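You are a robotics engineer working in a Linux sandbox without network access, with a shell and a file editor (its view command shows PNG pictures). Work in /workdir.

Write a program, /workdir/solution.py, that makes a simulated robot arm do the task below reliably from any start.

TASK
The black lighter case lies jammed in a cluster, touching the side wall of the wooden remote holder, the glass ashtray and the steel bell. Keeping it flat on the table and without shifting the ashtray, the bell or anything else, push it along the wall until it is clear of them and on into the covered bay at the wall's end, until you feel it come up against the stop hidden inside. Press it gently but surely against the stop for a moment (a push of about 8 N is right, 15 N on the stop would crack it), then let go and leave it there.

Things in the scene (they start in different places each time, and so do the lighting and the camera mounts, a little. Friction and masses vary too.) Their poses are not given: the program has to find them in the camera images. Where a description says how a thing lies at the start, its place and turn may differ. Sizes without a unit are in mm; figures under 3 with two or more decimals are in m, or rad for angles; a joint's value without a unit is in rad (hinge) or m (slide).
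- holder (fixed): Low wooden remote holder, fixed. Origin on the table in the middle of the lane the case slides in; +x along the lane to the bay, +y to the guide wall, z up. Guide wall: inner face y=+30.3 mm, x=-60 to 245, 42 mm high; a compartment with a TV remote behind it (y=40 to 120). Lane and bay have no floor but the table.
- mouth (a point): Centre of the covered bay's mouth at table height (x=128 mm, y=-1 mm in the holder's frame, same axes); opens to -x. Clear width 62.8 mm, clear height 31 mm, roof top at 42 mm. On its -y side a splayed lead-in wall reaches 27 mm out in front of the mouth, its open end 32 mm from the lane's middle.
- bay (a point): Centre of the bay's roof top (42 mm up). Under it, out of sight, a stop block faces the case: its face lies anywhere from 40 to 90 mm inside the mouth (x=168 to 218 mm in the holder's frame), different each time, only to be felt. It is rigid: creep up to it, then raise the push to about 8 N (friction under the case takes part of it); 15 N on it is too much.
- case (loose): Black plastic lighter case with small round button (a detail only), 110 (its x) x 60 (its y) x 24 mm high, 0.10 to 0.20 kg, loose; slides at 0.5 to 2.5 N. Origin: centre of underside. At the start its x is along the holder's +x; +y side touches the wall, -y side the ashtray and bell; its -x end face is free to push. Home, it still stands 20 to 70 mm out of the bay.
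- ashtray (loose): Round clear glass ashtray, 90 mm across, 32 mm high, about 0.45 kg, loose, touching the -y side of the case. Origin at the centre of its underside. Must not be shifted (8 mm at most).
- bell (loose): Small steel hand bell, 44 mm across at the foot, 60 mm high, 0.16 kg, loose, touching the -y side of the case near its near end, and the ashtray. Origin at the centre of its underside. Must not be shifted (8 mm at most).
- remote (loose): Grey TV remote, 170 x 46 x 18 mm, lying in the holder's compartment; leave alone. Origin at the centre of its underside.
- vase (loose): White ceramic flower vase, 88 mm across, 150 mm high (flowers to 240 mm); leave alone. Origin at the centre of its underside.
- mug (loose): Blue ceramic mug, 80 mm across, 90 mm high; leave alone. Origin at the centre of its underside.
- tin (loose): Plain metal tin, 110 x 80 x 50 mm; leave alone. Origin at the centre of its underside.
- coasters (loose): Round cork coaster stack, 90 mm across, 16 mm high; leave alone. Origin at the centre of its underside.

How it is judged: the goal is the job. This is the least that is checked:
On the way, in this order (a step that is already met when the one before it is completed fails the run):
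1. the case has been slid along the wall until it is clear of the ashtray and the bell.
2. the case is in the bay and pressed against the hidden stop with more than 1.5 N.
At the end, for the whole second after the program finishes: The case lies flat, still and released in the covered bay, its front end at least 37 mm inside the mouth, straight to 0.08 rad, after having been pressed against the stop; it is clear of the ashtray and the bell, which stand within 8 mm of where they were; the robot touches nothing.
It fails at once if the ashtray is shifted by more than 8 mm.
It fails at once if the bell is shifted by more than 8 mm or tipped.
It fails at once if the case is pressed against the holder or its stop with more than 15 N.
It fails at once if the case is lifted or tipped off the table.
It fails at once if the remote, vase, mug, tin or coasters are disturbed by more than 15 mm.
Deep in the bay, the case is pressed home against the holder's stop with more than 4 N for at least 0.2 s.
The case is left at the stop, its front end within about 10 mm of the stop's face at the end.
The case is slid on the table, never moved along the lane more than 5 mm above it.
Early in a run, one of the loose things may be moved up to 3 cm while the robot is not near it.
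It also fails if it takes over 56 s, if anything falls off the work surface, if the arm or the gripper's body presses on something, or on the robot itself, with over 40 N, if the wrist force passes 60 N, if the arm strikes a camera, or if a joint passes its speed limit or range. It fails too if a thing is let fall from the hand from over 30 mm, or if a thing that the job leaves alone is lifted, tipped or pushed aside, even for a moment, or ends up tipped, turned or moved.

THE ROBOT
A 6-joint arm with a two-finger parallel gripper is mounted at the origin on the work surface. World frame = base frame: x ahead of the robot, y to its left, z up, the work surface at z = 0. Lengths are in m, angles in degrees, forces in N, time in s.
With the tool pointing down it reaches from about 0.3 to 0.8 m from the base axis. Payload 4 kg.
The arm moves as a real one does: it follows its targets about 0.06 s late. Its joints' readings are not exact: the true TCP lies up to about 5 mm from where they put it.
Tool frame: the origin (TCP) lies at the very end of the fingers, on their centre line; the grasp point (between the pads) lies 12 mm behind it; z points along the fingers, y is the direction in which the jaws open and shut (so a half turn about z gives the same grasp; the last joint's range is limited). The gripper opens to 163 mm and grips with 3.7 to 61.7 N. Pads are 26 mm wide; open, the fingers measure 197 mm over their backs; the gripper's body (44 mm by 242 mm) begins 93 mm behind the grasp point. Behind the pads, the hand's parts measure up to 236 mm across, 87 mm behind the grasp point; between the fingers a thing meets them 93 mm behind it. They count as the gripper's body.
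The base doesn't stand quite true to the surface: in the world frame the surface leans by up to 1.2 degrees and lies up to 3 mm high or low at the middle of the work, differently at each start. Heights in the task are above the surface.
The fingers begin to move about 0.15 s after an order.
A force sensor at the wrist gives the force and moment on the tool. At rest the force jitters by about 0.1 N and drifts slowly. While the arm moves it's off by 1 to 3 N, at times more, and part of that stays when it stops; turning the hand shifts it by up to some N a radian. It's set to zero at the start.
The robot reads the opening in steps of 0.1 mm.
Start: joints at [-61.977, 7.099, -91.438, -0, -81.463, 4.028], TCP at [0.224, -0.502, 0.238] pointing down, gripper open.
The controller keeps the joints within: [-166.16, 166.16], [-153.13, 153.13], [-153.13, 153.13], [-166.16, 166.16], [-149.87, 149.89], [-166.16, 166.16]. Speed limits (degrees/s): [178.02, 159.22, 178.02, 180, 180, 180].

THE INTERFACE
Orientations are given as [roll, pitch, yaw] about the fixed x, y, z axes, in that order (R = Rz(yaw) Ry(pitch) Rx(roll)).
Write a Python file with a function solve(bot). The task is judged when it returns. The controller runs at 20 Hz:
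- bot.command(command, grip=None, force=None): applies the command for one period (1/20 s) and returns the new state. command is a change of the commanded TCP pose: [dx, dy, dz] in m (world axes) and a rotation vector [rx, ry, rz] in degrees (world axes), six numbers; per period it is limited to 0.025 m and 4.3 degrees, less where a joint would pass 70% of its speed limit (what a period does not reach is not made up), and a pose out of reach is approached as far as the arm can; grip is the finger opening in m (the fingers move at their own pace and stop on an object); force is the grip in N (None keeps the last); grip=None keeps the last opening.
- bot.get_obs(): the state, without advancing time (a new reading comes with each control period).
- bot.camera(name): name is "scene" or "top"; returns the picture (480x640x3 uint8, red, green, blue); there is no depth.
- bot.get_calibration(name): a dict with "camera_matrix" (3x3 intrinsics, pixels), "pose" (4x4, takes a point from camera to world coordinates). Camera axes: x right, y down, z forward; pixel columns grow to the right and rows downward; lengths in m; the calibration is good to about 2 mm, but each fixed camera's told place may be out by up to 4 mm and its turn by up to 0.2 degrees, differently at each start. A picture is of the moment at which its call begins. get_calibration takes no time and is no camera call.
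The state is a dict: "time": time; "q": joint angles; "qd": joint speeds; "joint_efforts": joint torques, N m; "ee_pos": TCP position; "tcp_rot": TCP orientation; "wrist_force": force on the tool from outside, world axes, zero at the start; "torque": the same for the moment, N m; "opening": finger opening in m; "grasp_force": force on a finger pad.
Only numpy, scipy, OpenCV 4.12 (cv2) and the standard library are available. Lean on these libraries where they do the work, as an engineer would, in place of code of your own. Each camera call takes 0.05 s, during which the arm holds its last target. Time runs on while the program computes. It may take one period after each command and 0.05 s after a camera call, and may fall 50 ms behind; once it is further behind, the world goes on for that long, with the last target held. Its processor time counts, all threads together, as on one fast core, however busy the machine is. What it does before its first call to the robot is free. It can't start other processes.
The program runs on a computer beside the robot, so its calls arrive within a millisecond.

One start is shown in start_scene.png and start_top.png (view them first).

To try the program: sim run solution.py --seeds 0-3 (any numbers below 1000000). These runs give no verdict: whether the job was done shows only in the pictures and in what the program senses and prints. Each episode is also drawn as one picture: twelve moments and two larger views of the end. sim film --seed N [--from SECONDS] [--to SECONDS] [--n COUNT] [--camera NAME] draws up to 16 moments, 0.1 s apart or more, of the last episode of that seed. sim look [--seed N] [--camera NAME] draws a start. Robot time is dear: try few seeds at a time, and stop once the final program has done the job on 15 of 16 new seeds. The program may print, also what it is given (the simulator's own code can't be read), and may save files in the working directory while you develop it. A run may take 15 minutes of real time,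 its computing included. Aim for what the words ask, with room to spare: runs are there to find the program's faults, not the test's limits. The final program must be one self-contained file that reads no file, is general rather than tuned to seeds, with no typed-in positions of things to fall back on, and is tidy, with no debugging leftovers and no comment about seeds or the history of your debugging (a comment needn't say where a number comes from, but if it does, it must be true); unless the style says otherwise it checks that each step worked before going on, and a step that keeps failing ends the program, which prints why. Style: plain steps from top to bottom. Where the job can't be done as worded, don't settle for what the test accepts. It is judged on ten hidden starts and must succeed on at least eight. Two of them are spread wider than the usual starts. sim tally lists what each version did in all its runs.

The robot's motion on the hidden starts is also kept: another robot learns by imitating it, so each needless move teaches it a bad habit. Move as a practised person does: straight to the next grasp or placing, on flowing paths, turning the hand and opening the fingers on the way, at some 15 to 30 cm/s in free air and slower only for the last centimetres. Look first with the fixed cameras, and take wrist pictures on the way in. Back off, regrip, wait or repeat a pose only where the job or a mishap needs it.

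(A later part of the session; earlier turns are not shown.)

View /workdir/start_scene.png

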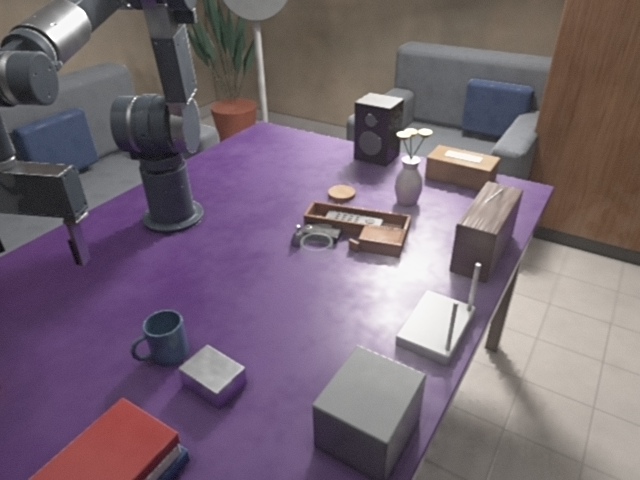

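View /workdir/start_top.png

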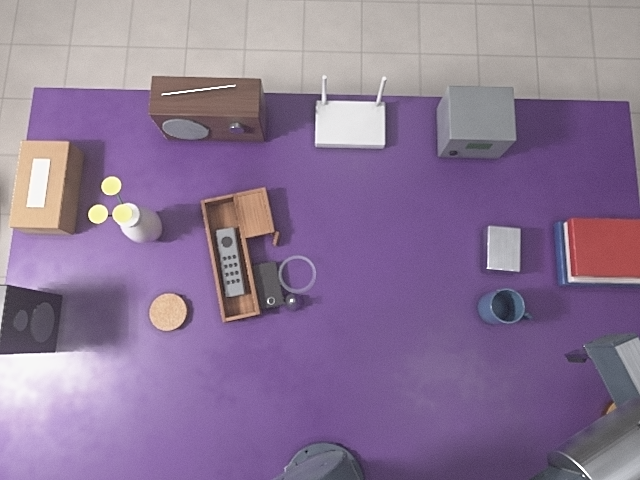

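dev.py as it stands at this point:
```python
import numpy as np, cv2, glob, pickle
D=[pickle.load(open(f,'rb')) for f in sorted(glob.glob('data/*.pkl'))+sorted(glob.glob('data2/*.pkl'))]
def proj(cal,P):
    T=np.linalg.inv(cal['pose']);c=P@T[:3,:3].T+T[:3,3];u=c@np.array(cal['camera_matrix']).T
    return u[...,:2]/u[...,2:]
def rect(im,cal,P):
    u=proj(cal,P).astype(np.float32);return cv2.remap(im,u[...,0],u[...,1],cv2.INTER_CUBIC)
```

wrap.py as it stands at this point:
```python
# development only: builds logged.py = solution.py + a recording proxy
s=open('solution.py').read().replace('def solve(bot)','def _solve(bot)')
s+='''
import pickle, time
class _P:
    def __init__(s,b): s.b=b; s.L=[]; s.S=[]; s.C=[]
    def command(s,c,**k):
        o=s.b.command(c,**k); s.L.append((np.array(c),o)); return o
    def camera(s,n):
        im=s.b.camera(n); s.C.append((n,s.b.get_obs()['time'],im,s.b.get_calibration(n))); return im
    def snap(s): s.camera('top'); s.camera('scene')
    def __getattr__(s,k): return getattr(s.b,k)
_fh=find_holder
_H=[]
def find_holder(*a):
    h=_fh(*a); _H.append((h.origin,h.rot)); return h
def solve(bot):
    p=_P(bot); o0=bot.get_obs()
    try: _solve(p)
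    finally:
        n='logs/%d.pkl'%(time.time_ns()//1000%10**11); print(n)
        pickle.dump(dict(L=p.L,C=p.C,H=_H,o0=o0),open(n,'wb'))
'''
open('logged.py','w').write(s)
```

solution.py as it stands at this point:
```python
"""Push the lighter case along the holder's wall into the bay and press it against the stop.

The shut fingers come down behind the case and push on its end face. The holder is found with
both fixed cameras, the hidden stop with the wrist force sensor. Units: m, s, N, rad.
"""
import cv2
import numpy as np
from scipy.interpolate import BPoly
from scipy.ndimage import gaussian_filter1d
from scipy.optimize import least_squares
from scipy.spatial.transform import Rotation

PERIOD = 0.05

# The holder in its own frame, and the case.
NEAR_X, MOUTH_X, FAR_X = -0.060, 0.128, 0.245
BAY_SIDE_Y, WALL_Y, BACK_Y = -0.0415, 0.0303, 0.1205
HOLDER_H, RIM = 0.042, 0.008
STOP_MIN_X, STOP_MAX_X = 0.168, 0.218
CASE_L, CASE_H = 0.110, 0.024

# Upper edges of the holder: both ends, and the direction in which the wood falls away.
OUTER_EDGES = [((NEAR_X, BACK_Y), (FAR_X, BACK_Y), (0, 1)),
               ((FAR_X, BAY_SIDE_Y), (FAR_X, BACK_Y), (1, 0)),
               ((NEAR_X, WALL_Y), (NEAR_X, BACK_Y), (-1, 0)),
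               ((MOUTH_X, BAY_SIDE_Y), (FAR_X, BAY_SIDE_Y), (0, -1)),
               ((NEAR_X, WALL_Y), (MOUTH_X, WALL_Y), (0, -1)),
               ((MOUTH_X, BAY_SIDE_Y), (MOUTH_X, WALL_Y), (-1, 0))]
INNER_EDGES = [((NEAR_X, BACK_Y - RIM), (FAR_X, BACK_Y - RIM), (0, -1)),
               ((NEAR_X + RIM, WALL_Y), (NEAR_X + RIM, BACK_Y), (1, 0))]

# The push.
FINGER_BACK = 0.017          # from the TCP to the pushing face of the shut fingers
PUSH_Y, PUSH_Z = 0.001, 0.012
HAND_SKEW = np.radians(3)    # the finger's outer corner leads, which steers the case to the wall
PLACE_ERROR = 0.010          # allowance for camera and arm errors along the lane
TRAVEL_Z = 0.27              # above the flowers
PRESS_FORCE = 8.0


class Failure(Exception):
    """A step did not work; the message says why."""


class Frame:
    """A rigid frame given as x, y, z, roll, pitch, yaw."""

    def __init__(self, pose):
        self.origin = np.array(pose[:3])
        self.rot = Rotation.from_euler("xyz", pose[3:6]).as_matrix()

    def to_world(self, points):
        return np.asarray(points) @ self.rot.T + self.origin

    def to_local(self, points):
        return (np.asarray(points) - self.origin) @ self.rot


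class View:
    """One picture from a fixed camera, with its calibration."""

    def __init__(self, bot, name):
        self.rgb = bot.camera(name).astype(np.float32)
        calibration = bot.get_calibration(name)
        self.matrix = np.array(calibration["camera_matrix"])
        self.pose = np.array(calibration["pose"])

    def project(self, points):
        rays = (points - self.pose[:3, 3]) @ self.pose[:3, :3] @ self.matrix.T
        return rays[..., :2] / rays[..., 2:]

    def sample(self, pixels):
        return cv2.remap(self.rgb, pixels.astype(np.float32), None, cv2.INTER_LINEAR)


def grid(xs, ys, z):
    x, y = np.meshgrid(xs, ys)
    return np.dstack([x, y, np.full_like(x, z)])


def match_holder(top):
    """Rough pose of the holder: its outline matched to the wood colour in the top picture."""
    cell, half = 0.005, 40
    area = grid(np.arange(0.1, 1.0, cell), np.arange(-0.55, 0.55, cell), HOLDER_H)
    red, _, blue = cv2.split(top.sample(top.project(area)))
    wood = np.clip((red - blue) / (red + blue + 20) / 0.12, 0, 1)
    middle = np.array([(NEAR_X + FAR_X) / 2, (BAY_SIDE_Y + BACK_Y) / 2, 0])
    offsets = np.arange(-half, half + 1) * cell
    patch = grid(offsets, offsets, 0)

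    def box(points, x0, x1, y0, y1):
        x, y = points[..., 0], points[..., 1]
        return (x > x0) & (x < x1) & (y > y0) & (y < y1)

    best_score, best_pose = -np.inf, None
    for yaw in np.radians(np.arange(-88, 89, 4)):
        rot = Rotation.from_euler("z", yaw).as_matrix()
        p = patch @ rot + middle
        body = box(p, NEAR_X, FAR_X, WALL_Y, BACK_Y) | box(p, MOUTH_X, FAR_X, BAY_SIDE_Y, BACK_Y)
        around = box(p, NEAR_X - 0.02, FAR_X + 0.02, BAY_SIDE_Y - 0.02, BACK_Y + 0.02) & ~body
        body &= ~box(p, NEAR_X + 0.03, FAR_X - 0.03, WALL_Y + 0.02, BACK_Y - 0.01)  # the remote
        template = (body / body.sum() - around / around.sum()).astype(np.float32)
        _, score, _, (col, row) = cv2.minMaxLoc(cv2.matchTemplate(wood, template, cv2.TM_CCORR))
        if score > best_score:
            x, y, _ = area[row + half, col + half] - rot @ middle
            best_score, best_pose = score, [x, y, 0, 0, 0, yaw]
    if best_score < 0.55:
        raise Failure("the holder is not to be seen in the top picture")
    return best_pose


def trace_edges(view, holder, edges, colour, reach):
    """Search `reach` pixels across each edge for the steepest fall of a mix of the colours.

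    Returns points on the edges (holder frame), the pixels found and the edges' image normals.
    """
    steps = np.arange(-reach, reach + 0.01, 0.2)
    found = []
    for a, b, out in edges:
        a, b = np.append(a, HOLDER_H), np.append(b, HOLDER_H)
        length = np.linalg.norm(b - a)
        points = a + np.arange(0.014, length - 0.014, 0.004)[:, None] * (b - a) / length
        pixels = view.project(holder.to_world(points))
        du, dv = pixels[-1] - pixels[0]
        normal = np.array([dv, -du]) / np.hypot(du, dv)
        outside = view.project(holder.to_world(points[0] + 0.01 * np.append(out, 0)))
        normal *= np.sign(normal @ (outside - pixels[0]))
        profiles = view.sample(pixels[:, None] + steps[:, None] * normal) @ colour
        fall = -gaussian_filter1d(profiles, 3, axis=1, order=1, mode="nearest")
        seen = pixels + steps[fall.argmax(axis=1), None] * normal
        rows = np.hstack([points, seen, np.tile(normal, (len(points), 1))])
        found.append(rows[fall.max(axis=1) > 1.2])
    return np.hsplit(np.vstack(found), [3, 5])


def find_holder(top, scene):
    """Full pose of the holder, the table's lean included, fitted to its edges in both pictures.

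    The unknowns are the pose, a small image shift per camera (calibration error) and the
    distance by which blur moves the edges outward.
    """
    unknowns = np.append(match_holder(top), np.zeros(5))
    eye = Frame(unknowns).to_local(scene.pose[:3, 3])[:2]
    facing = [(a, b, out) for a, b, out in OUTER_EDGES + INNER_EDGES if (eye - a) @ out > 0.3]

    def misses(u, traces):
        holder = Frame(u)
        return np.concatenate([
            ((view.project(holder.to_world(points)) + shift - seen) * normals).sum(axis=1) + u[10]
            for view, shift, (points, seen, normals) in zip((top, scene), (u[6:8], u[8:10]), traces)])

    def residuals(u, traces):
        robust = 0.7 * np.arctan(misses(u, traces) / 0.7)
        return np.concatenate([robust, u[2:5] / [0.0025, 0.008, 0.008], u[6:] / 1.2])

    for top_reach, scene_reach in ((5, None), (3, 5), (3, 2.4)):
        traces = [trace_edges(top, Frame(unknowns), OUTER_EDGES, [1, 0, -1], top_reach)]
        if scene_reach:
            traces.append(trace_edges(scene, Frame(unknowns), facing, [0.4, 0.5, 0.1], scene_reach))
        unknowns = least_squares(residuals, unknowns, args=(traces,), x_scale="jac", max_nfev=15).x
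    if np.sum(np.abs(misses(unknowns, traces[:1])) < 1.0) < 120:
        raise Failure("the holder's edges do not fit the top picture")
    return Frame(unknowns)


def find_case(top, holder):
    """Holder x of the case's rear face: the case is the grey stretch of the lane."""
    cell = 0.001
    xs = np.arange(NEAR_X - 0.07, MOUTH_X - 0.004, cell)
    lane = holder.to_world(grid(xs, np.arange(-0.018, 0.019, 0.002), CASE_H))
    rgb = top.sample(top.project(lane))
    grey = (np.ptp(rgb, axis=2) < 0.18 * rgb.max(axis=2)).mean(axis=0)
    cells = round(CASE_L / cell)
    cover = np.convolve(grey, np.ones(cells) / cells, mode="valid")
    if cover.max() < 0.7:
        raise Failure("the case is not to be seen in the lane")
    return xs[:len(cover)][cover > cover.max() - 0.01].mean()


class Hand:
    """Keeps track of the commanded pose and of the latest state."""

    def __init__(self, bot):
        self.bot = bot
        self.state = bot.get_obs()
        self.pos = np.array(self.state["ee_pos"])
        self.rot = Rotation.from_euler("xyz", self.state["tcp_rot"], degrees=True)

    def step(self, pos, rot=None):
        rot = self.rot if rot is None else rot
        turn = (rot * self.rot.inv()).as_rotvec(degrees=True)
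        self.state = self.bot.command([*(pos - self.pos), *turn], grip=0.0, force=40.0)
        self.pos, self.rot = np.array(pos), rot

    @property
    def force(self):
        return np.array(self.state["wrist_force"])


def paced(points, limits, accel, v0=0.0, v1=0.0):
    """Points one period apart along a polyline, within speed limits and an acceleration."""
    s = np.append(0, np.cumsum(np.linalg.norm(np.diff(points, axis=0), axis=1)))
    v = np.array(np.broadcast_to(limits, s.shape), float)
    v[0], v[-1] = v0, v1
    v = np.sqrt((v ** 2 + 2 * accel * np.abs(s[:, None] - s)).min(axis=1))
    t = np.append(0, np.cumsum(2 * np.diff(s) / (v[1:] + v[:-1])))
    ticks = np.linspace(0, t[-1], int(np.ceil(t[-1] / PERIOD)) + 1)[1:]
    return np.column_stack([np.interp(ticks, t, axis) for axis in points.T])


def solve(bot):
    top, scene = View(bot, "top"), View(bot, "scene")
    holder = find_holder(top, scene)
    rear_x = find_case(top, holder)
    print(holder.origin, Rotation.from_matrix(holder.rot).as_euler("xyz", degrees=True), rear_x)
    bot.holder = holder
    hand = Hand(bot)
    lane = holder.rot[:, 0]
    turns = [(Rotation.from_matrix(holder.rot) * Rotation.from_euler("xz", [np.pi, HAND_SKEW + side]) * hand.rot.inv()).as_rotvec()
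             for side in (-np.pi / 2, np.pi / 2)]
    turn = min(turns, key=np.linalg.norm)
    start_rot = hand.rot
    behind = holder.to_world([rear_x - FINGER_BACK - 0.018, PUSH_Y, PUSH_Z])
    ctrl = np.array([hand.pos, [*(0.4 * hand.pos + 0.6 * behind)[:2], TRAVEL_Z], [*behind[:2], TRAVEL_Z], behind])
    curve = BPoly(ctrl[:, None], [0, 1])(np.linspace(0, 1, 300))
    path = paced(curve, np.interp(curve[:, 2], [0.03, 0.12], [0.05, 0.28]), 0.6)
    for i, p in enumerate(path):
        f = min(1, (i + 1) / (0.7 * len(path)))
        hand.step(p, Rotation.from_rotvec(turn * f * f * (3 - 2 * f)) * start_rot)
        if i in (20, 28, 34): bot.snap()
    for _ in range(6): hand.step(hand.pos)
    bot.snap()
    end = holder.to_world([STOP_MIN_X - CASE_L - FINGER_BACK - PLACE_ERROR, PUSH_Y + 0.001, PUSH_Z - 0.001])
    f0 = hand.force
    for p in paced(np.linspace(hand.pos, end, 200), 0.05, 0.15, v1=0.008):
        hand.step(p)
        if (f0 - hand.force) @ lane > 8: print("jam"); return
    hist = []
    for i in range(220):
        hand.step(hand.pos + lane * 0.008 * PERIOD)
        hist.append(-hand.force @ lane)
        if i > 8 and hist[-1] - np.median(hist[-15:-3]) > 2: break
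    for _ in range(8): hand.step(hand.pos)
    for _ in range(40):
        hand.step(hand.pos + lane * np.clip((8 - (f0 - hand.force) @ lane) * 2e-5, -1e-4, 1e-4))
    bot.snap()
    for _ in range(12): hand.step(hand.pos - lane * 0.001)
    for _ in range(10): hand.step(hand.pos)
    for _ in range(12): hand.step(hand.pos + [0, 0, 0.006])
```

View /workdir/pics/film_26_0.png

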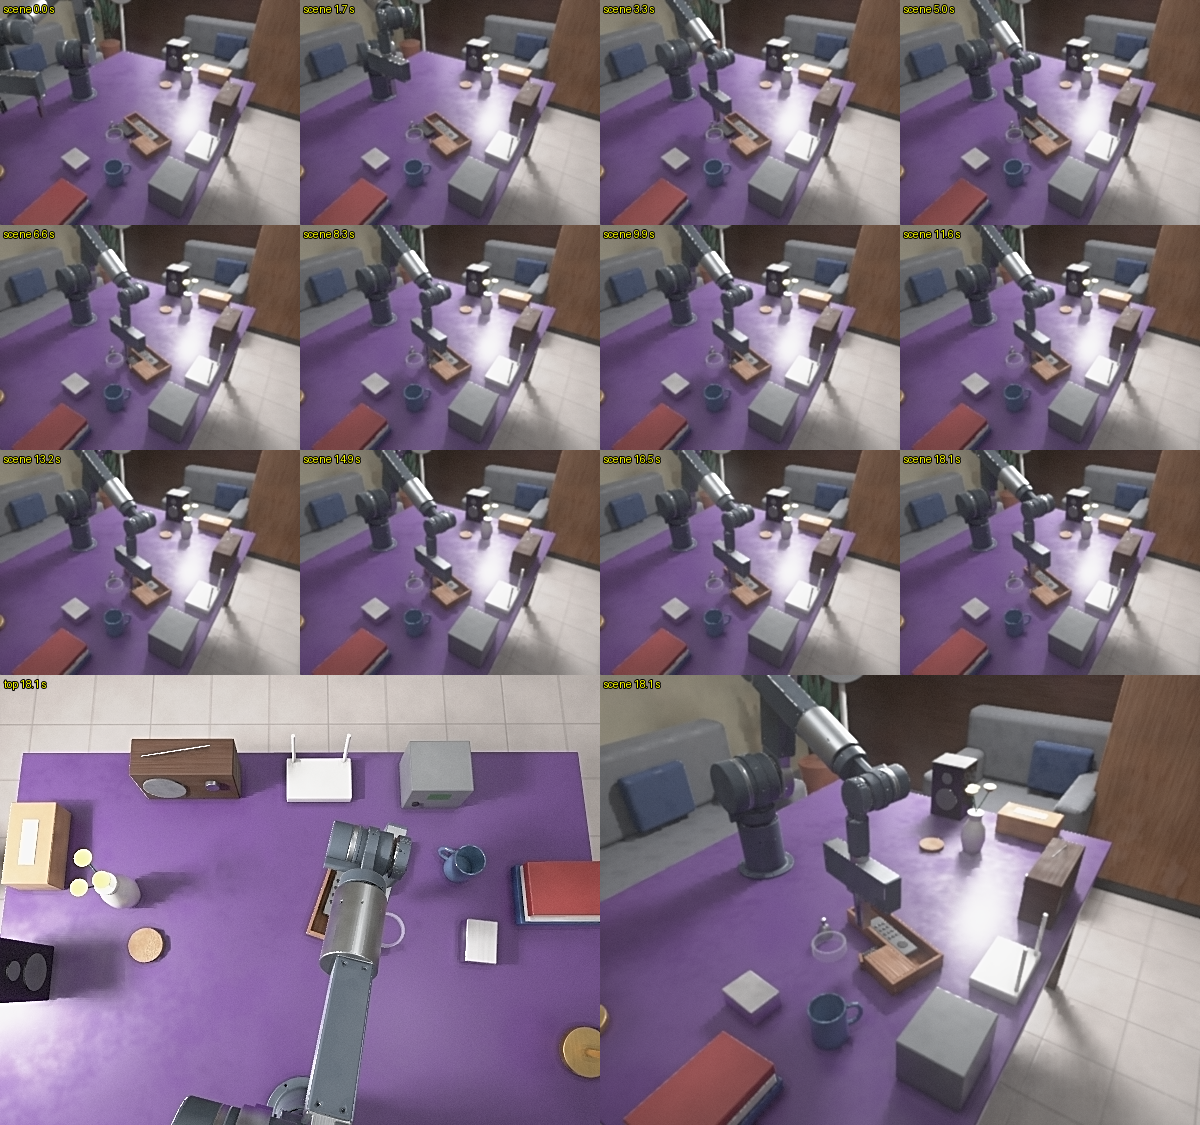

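```bash
cd /workdir; cat > t4.py <<'E'
from dev import *
import sys
rows=[];tops=[]
for f in sys.argv[1:]:
    d=pickle.load(open(f,'rb'));o,R=d['H'][0]
    r=[]
    for n,t,im,cal in [c for c in d['C'] if c[0]=='scene'][-3:]:
        u,v=proj(cal,o+R@[0.0,0,.05]).astype(int);r.append(cv2.resize(im[v-50:v+50,u-50:u+50],None,fx=6,fy=6,interpolation=cv2.INTER_CUBIC))
    rows.append(np.hstack(r))
    tops.append(np.hstack([c[2][120:420,180:540] for c in d['C'] if c[0]=='top'][1:5]))
cv2.imwrite('/tmp/a.png',(255*(np.vstack(rows)/255.)**.7).astype(np.uint8)[...,::-1]);cv2.imwrite('/tmp/b.png',np.vstack(tops)[...,::-1])
cv2.imwrite('/tmp/c.png',np.hstack([cv2.resize((255*(D[i]['scene'][0][170:310,0:130,::-1]/255.)**.7).astype(np.uint8),None,fx=5,fy=5,interpolation=cv2.INTER_CUBIC) for i in (1,17,18)]))
E
python3 t4.py logs/15993248919.pkl logs/15991761696.pkl
```

View /tmp/a.png

View /tmp/b.png

View /tmp/c.png

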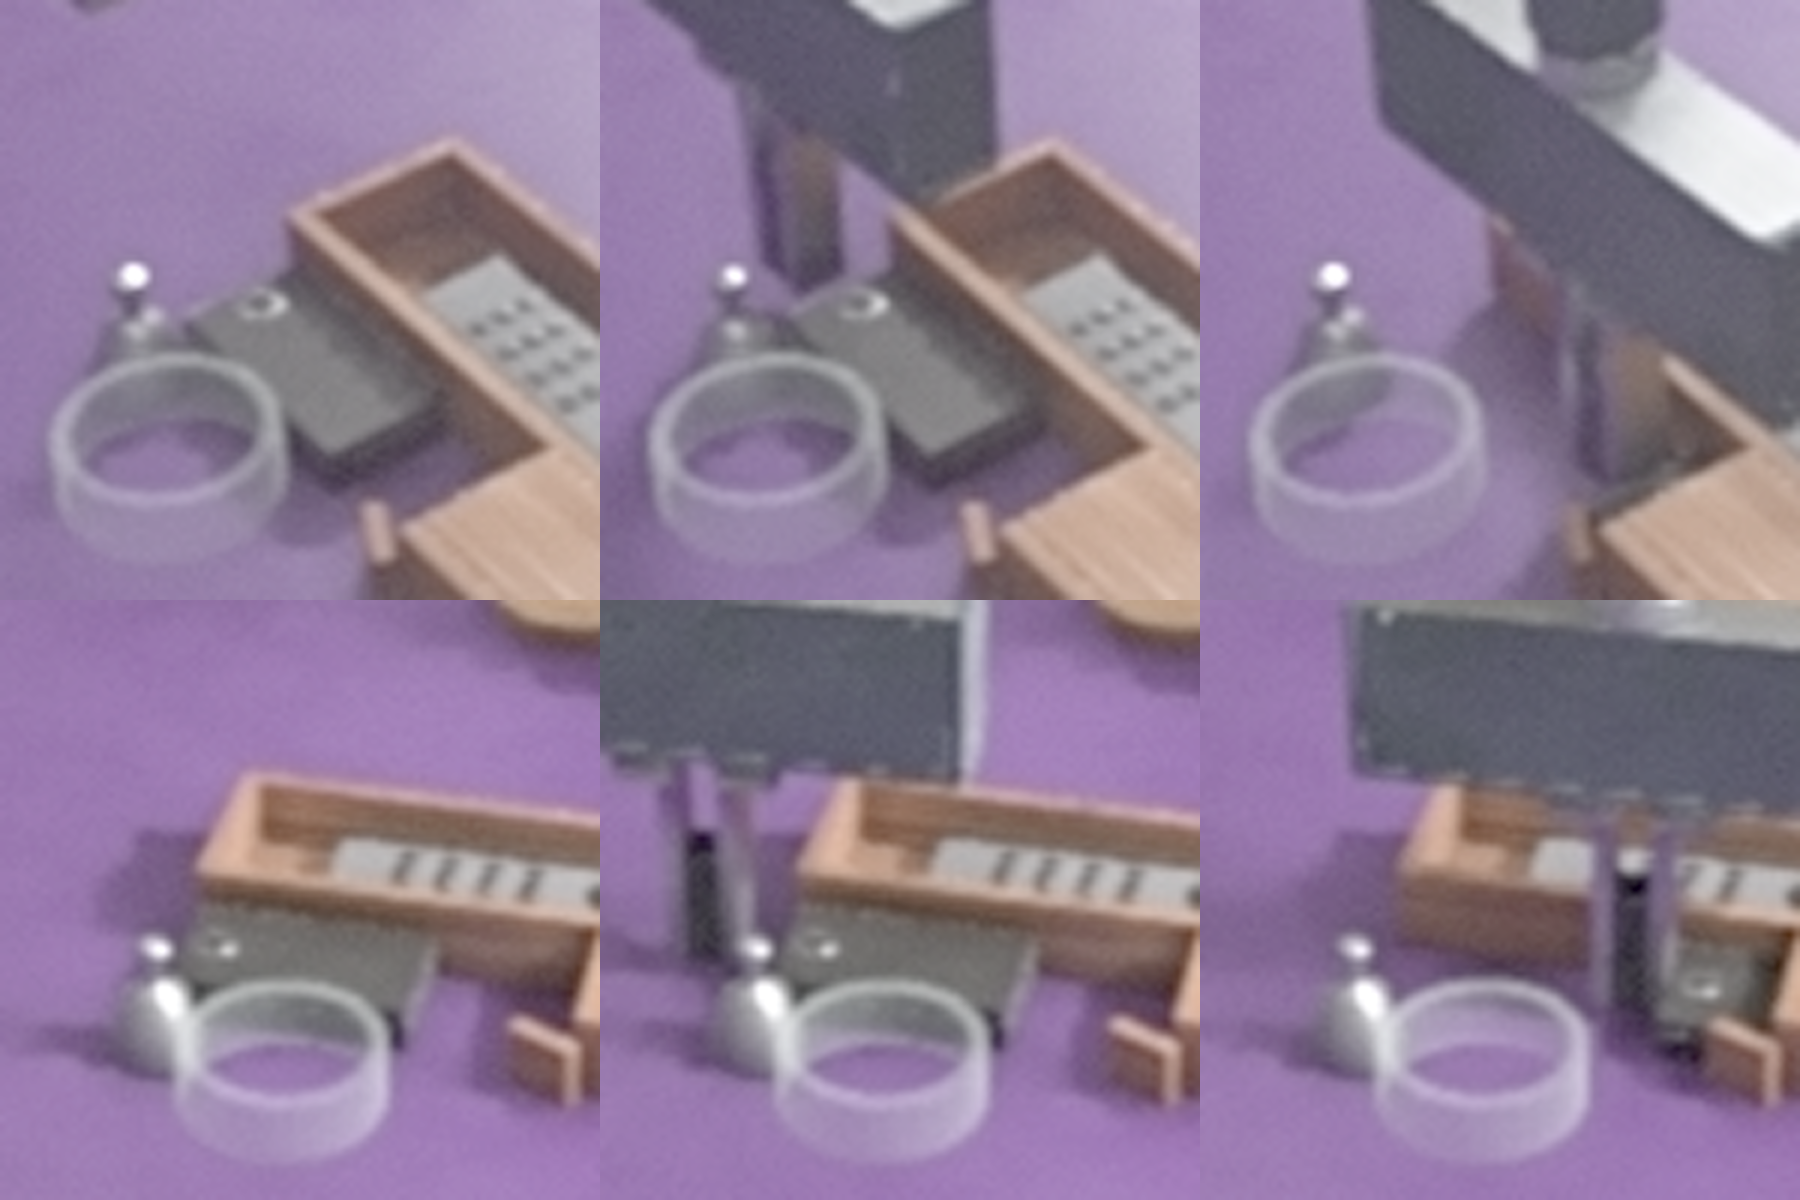

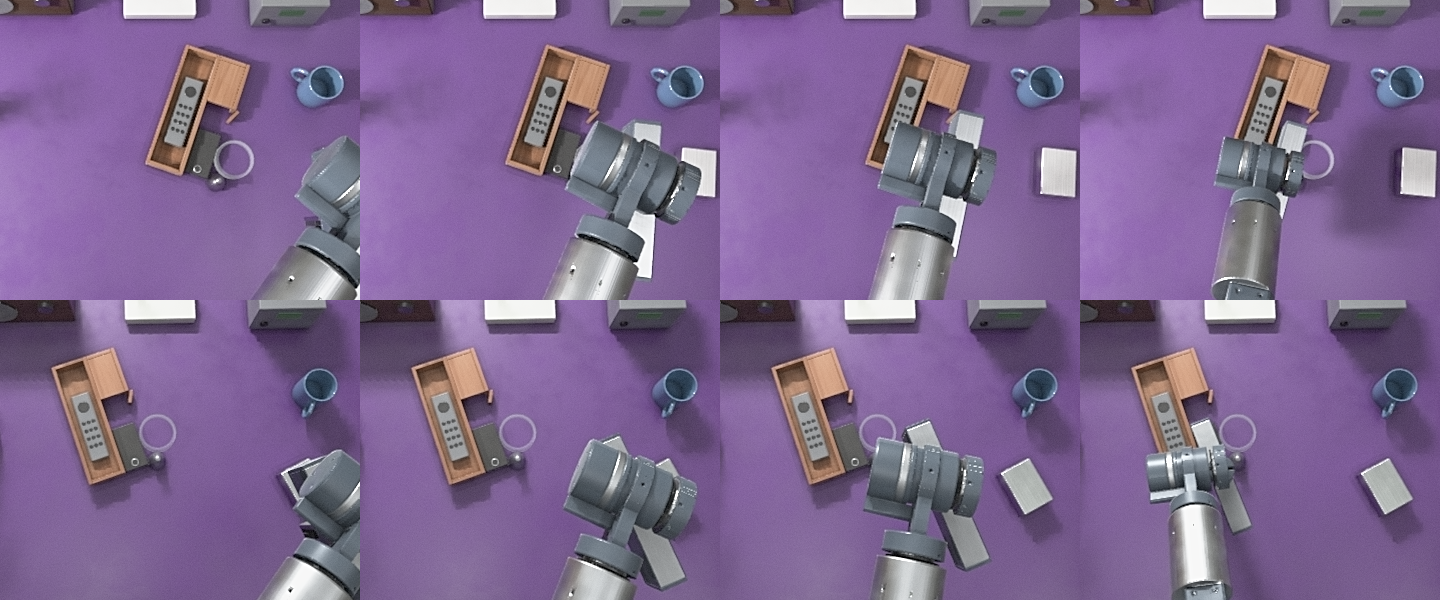

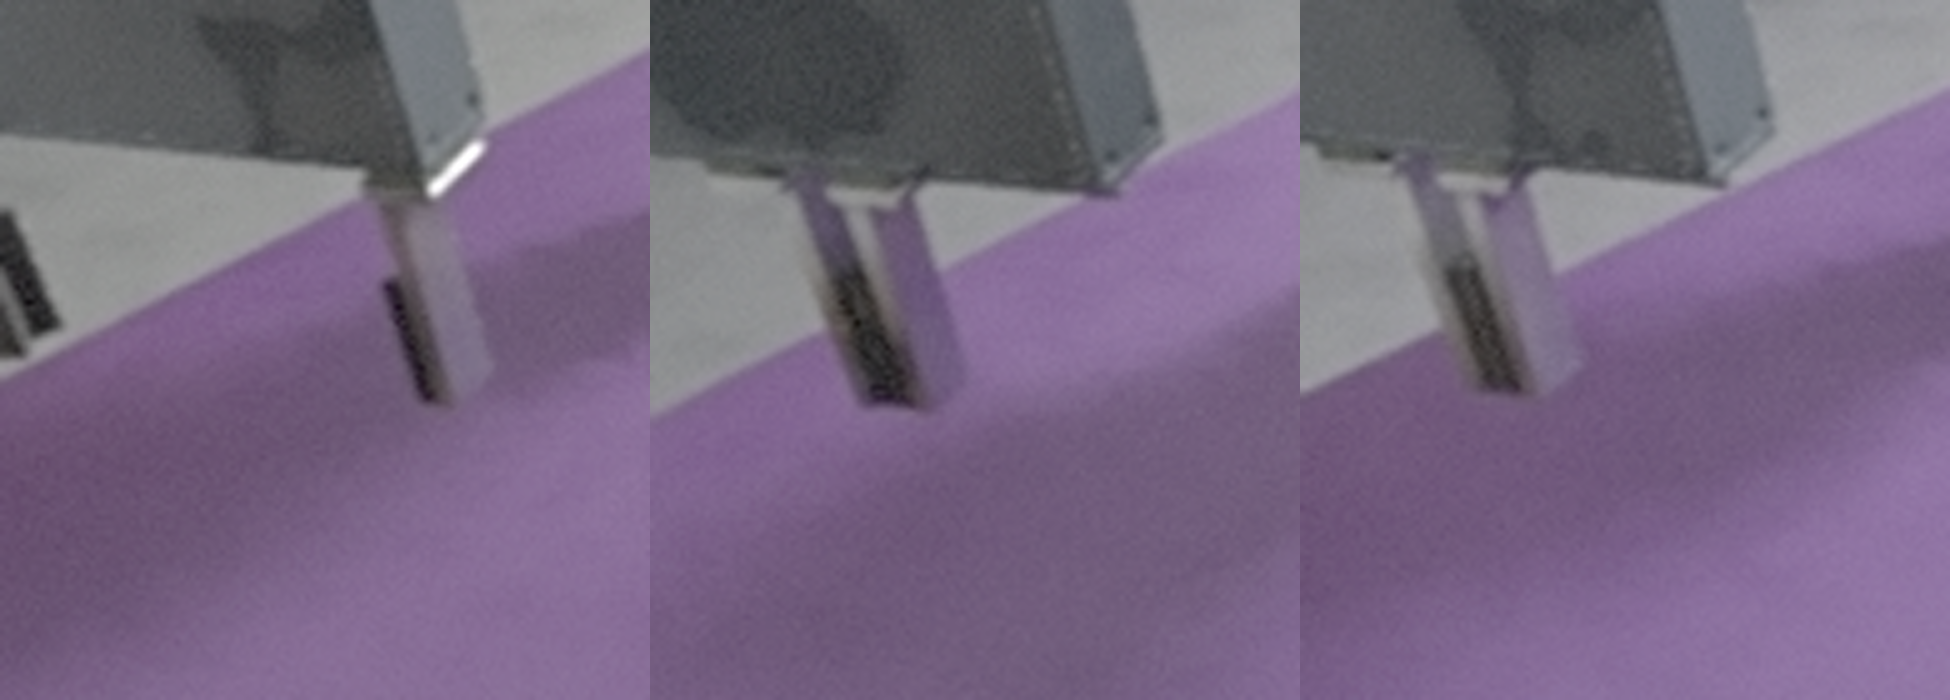

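```bash
cd /workdir; python3 - <<'E'
s=open('solution.py').read()
a=s.index('# The push.');b=s.index('class Failure')
s=s[:a]+'''# Where the fingers go, in the holder's frame.
FINGER_BACK = 0.017          # from the TCP to the pushing face of the shut fingers
PUSH_Y, PUSH_Z = -0.002, 0.011
HAND_SKEW = np.radians(3)    # the finger's outer corner leads, which steers the case to the wall
BIAS = 0.001                 # the push drifts this far down and to the wall, to keep the case there
PLACE_ERROR = 0.012          # allowance for camera and arm errors along the lane
BEND = 0.012                 # size of the rounded corners of the path
ARC_Z = 0.30                 # draws the way in up over the flowers
SECOND_LOOK_AT = 0.20        # nearer to the case than this, the arm may hide it from above

TRAVEL_SPEED, SLIDE_SPEED, CREEP_SPEED, PRESS_SPEED = 0.28, 0.055, 0.008, 0.0025

SLIDING_FORCE = (0.5, 2.5)
BUMP_FORCE = 8.0             # something is in the way
TOUCH_FORCE = 1.8            # a rise of the push that marks the stop
PRESS_FORCE, PRESS_TIME = 8.0, 0.6


'''+s[b:]
s=s.replace('''"""Holder x of the case's rear face: the case is the grey stretch of the lane."""''','''"""Holder x of the case's rear face, or None. The case is the grey stretch of the lane."""''')
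s=s.replace('''raise Failure("the case is not to be seen in the lane")''','return None')
s=s[:s.index('class Hand')]+'''class Hand:
    """Commands the shut hand to points given in the holder's frame and logs the force on it."""

    def __init__(self, bot, holder):
        self.bot, self.holder = bot, holder
        self.state = bot.get_obs()
        self.pos = holder.to_local(self.state["ee_pos"])
        self.rot = Rotation.from_euler("xyz", self.state["tcp_rot"], degrees=True)
        self.forces = []

    def step(self, pos, rot=None):
        rot = self.rot if rot is None else rot
        move = self.holder.rot @ (pos - self.pos)
        turn = (rot * self.rot.inv()).as_rotvec(degrees=True)
        self.state = self.bot.command([*move, *turn], grip=0.0, force=40.0)
        self.pos, self.rot = np.array(pos), rot
        self.forces.append(self.state["wrist_force"] @ self.holder.rot)

    def advance(self, speed, rise=0.0):
        self.step(self.pos + np.array([speed, 0, rise]) * PERIOD)

    def usual_force(self, periods, skip=0):
        """Median force over some periods, leaving out the latest `skip`."""
        return np.median(self.forces[-periods - skip:][:periods], axis=0)

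    def push_and_load(self, reference):
        """Force along the lane and force down to the table, over a reference reading."""
        x, _, z = self.forces[-1] - reference
        return -x, z

    @property
    def actual(self):
        return self.holder.to_local(self.state["ee_pos"])


def bezier(*controls):
    return BPoly(np.array(controls)[:, None], [0, 1])(np.linspace(0, 1, 120))


def paced(points, limits, accel, first=0.0, last=0.0):
    """Points one period apart along a polyline, within speed limits and an acceleration."""
    s = np.append(0, np.cumsum(np.linalg.norm(np.diff(points, axis=0), axis=1)))
    v = np.full(len(s), limits)
    v[0], v[-1] = first, last
    v = np.sqrt((v ** 2 + 2 * accel * np.abs(s[:, None] - s)).min(axis=1))
    t = np.append(0, np.cumsum(2 * np.diff(s) / (v[1:] + v[:-1])))
    ticks = np.linspace(0, t[-1], int(np.ceil(t[-1] / PERIOD)) + 1)[1:]
    return np.column_stack([np.interp(ticks, t, axis) for axis in points.T])


def ease(fraction):
    f = min(fraction, 1.0)
    return f * f * (3 - 2 * f)


def come_down_behind_case(bot, hand, rear_x):
    """One arc to just behind the case, shutting and turning the hand and looking again on the way.

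    It ends moving along the lane. Returns the force reading of the free hand.
    """
    corner = np.array([rear_x - FINGER_BACK - PLACE_ERROR - BEND, PUSH_Y, PUSH_Z])
    above, ahead = corner + [0, 0, BEND], corner + [BEND, 0, 0]
    midway = 0.5 * (hand.pos + corner)
    curve = np.vstack([bezier(hand.pos, [*midway[:2], ARC_Z], [*corner[:2], ARC_Z], above),
                       bezier(above, corner, ahead)[1:]])
    limits = np.interp(curve[:, 2], [0.025, 0.11], [SLIDE_SPEED, TRAVEL_SPEED])
    path = paced(curve, limits, 0.6, last=SLIDE_SPEED)

    start_rot, holder_rot = hand.rot, Rotation.from_matrix(hand.holder.rot)
    goals = [holder_rot * Rotation.from_euler("xz", [np.pi, HAND_SKEW + side])
             for side in (-np.pi / 2, np.pi / 2)]
    turn = min(((goal * start_rot.inv()).as_rotvec() for goal in goals), key=np.linalg.norm)

    look = np.argmax(np.linalg.norm((path - corner)[:, :2], axis=1) < SECOND_LOOK_AT)
    moved = 0.0
    for i, point in enumerate(path):
        if i == look:
            seen_x = find_case(View(bot, "top"), hand.holder)
            moved = 0.0 if seen_x is None else seen_x - rear_x
        shift = moved * ease((i + 1 - look) * PERIOD / 0.7)
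        turned = ease((i + 1) / (0.65 * len(path)))
        hand.step(point + [shift, 0, 0], Rotation.from_rotvec(turn * turned) * start_rot)
        if point[2] < 0.08:
            if hand.state["opening"] > 0.005:
                raise Failure("the fingers did not shut")
            if np.linalg.norm(hand.forces[-1] - hand.usual_force(10, skip=2)) > BUMP_FORCE:
                raise Failure("the fingers met something on the way down")
    if np.linalg.norm(hand.actual - hand.pos) > 0.010:
        raise Failure("the arm did not reach the place behind the case")
    return hand.usual_force(9)


def slide_into_bay(hand, free):
    """Push the case along the wall until its front is just short of the nearest possible stop."""
    end_x = STOP_MIN_X - PLACE_ERROR - CASE_L - FINGER_BACK
    line = np.linspace(hand.pos, [end_x, PUSH_Y + BIAS, PUSH_Z - BIAS], 200)
    for point in paced(line, SLIDE_SPEED, 0.15, first=SLIDE_SPEED, last=CREEP_SPEED):
        hand.step(point)
        if np.linalg.norm((hand.forces[-1] - free)[:2]) > BUMP_FORCE:
            raise Failure("the case jammed on its way into the bay")


def creep_to_stop(hand):
    """Creep on until the push rises. Returns the force reading while the case still slid."""
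    end_x = STOP_MAX_X + PLACE_ERROR - CASE_L - FINGER_BACK
    while hand.pos[0] < end_x:
        hand.advance(CREEP_SPEED)
        sliding = hand.usual_force(15, skip=3)
        if hand.push_and_load(sliding)[0] > TOUCH_FORCE:
            return sliding
    raise Failure("no stop was felt in the bay")


def press(hand, free, sliding):
    """Raise the push to PRESS_FORCE and hold it. False if the case gives way: not the stop yet.

    The arm flexes downward as it presses; rising a hair keeps that load off the table, where
    its friction would take the push away from the stop.
    """
    friction = np.clip(free[0] - sliding[0], *SLIDING_FORCE)
    start, held = hand.pos, 0
    for _ in range(3):
        hand.advance(0.0)  # the lagging arm is still building up force
    for _ in range(round(4.0 / PERIOD)):
        push, load = hand.push_and_load(sliding)
        lacking = PRESS_FORCE - friction - push
        held = held + 1 if abs(lacking) < 1.2 else 0
        if held * PERIOD >= PRESS_TIME:
            return True
        if hand.pos[0] - start[0] > 0.003 and push < TOUCH_FORCE:
            return False
        rise = 0.0002 * max(load - 1.0, 0) if hand.pos[2] - start[2] < 0.0005 else 0.0
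        hand.advance(np.clip(0.0006 * lacking, -PRESS_SPEED, PRESS_SPEED), rise)
    raise Failure("the push on the stop did not settle")


def withdraw(hand):
    """Back off the case and rise out of the lane in one curve."""
    back = hand.pos - [1.5 * BEND, 0, 0]
    for point in paced(bezier(hand.pos, back, back, back + [0, 0, 0.07]), 0.15, 0.4):
        hand.step(point)


def solve(bot):
    hand = None
    try:
        # 1. Find the holder and the case.
        top, scene = View(bot, "top"), View(bot, "scene")
        holder = find_holder(top, scene)
        rear_x = find_case(top, holder)
        if rear_x is None:
            raise Failure("the case is not to be seen in the lane")

        # 2. Bring the shut fingers down behind the case.
        hand = Hand(bot, holder)
        free = come_down_behind_case(bot, hand, rear_x)

        # 3. Slide it past the bell and the ashtray into the bay.
        slide_into_bay(hand, free)

        # 4. Feel for the stop and press the case against it.
        for _ in range(4):
            sliding = creep_to_stop(hand)
            if press(hand, free, sliding):
                break
        else:
            raise Failure("the case keeps catching without reaching a firm stop")
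        depth = hand.actual[0] + FINGER_BACK + CASE_L - MOUTH_X
        print(f"Pressed the case against the stop, about {1000 * depth:.0f} mm inside the mouth.")
    except Failure as reason:
        print(f"Stopped: {reason}.")

    # 5. Let go and leave the lane.
    if hand is not None:
        withdraw(hand)
'''
open('solution.py','w').write(s)
s=open('wrap.py').read().replace("try: _solve(p)","try: _solve(p); p.snap()")
open('wrap.py','w').write(s)
E
cat > t5.py <<'E'
from dev import *
import solution as S,time
np.set_printoptions(precision=2,suppress=True)
class B:
    def __init__(s,d):s.d=d
    def camera(s,n):return s.d[n][0]
    def get_calibration(s,n):return s.d[n][1]
for d in D:
    b=B(d);t=S.View(b,'top');h=S.find_holder(t,S.View(b,'scene'))
    xs=np.arange(-.13,.124,.001);rgb=t.sample(t.project(h.to_world(S.grid(xs,np.arange(-.018,.019,.002),.024))))
    sat=np.ptp(rgb,axis=2)/rgb.max(2);x=S.find_case(t,h);m=(xs>x+.005)&(xs<x+.105);o=(xs<x-.01)|((xs>x+.12)&(xs<.115))
    print(h.origin*1000,np.degrees(S.Rotation.from_matrix(h.rot).as_euler('xyz')),round(x*1000,1),np.percentile(sat[:,m],[50,95]),np.percentile(sat[:,o],[5,50]))
E
python3 t5.py; python3 wrap.py; sim run logged.py --seeds 2-3
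```

```text
[525.31  24.52   1.8 ] [  0.55  -0.14 -16.47] -48.0 [0.01 0.03] [0.33 0.39]
[467.37 -42.81  -1.02] [-0.15 -1.05  3.26] -55.5 [0.01 0.03] [0.33 0.35]
[493.46  39.43  -1.31] [ 0.27  0.75 17.86] -57.0 [0.01 0.02] [0.29 0.33]
[ 466.04 -144.2     3.46] [  0.58   0.22 -19.63] -44.5 [0.01 0.03] [0.34 0.36]
[510.39 101.93   1.95] [ -0.16   0.39 -17.08] -56.5 [0.02 0.03] [0.33 0.37]
[489.26  13.31   1.54] [  0.54  -0.22 -11.  ] -48.0 [0.01 0.03] [0.35 0.38]
[510.99  57.81  -0.27] [ 0.63  0.04 -8.86] -58.0 [0.01 0.02] [0.3  0.35]
[470.11 -92.     3.09] [ 0.42  0.9  -5.  ] -53.5 [0.04 0.08] [0.29 0.35]
[500.94 154.66  -1.5 ] [-0.09  0.31 11.27] -58.0 [0.01 0.03] [0.3  0.37]
[450.93 -83.43   0.75] [-0.19  0.55 10.93] -48.0 [0.02 0.05] [0.3  0.35]
[ 477.01 -158.19    0.7 ] [  0.19   0.52 -14.32] -63.0 [0.04 0.08] [0.33 0.36]
[480.37  86.58  -1.54] [ -0.17  -0.35 -18.95] -47.0 [0.02 0.03] [0.31 0.37]
[484.76 134.76  -1.18] [ -0.34  -0.77 -13.  ] -60.0 [0.01 0.02] [0.31 0.35]
[519.45 105.4    0.27] [ 0.11  0.37 -9.79] -45.0 [0.03 0.05] [0.28 0.36]
[455.33   0.31   0.28] [-0.37 -0.37 14.49] -54.5 [0.01 0.03] [0.3  0.37]
[499.13  40.46  -0.9 ] [  0.7    0.18 -18.37] -62.5 [0.03 0.06] [0.27 0.32]
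[ 477.12 -128.56    1.93] [-0.46  0.04 -6.26] -65.5 [0.01 0.08] [0.31 0.36]
[471.1  -54.15  -1.23] [ 0.83 -0.05 -5.34] -58.5 [0.05 0.09] [0.31 0.38]
[500.38 -24.89  -0.26] [  0.46  -0.33 -17.6 ] -48.0 [0.03 0.06] [0.32 0.37]
[498.44  94.28   0.13] [  0.31  -0.71 -16.84] -55.5 [0.01 0.02] [0.32 0.36]
[480.36  12.17  -0.01] [-0.47 -0.62  0.87] -63.0 [0.02 0.04] [0.34 0.39]
[525.14 -79.29   1.27] [-0.24  0.35  5.9 ] -45.5 [0.02 0.04] [0.35 0.39]
[526.54  56.52   1.9 ] [ -0.27   0.6  -16.67] -44.5 [0.04 0.08] [0.29 0.36]
[494.36  63.82   1.98] [ -0.36  -0.68 -15.76] -47.0 [0.01 0.03] [0.34 0.36]
seed 2: ran (14.63 s, 0.13 s of it while the program computed)
  peaks (forces smoothed over 0.04 s; joint_speed as a share of its limit): {'wrist_N': 8.52, 'joint_speed': 0.35}
  printed:
    Pressed the case against the stop, about 67 mm inside the mouth.
    logs/16194922729.pkl
seed 3: ran (11.79 s, 0.14 s of it while the program computed)
  peaks (forces smoothed over 0.04 s; joint_speed as a share of its limit): {'wrist_N': 9.15, 'joint_speed': 0.29}
  printed:
    Pressed the case against the stop, about 45 mm inside the mouth.
    logs/16193077782.pkl
seed 2 drawn, picture: /workdir/pics/film_28_2.png
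seed 3 drawn, picture: /workdir/pics/film_28_3.png
2 run
```

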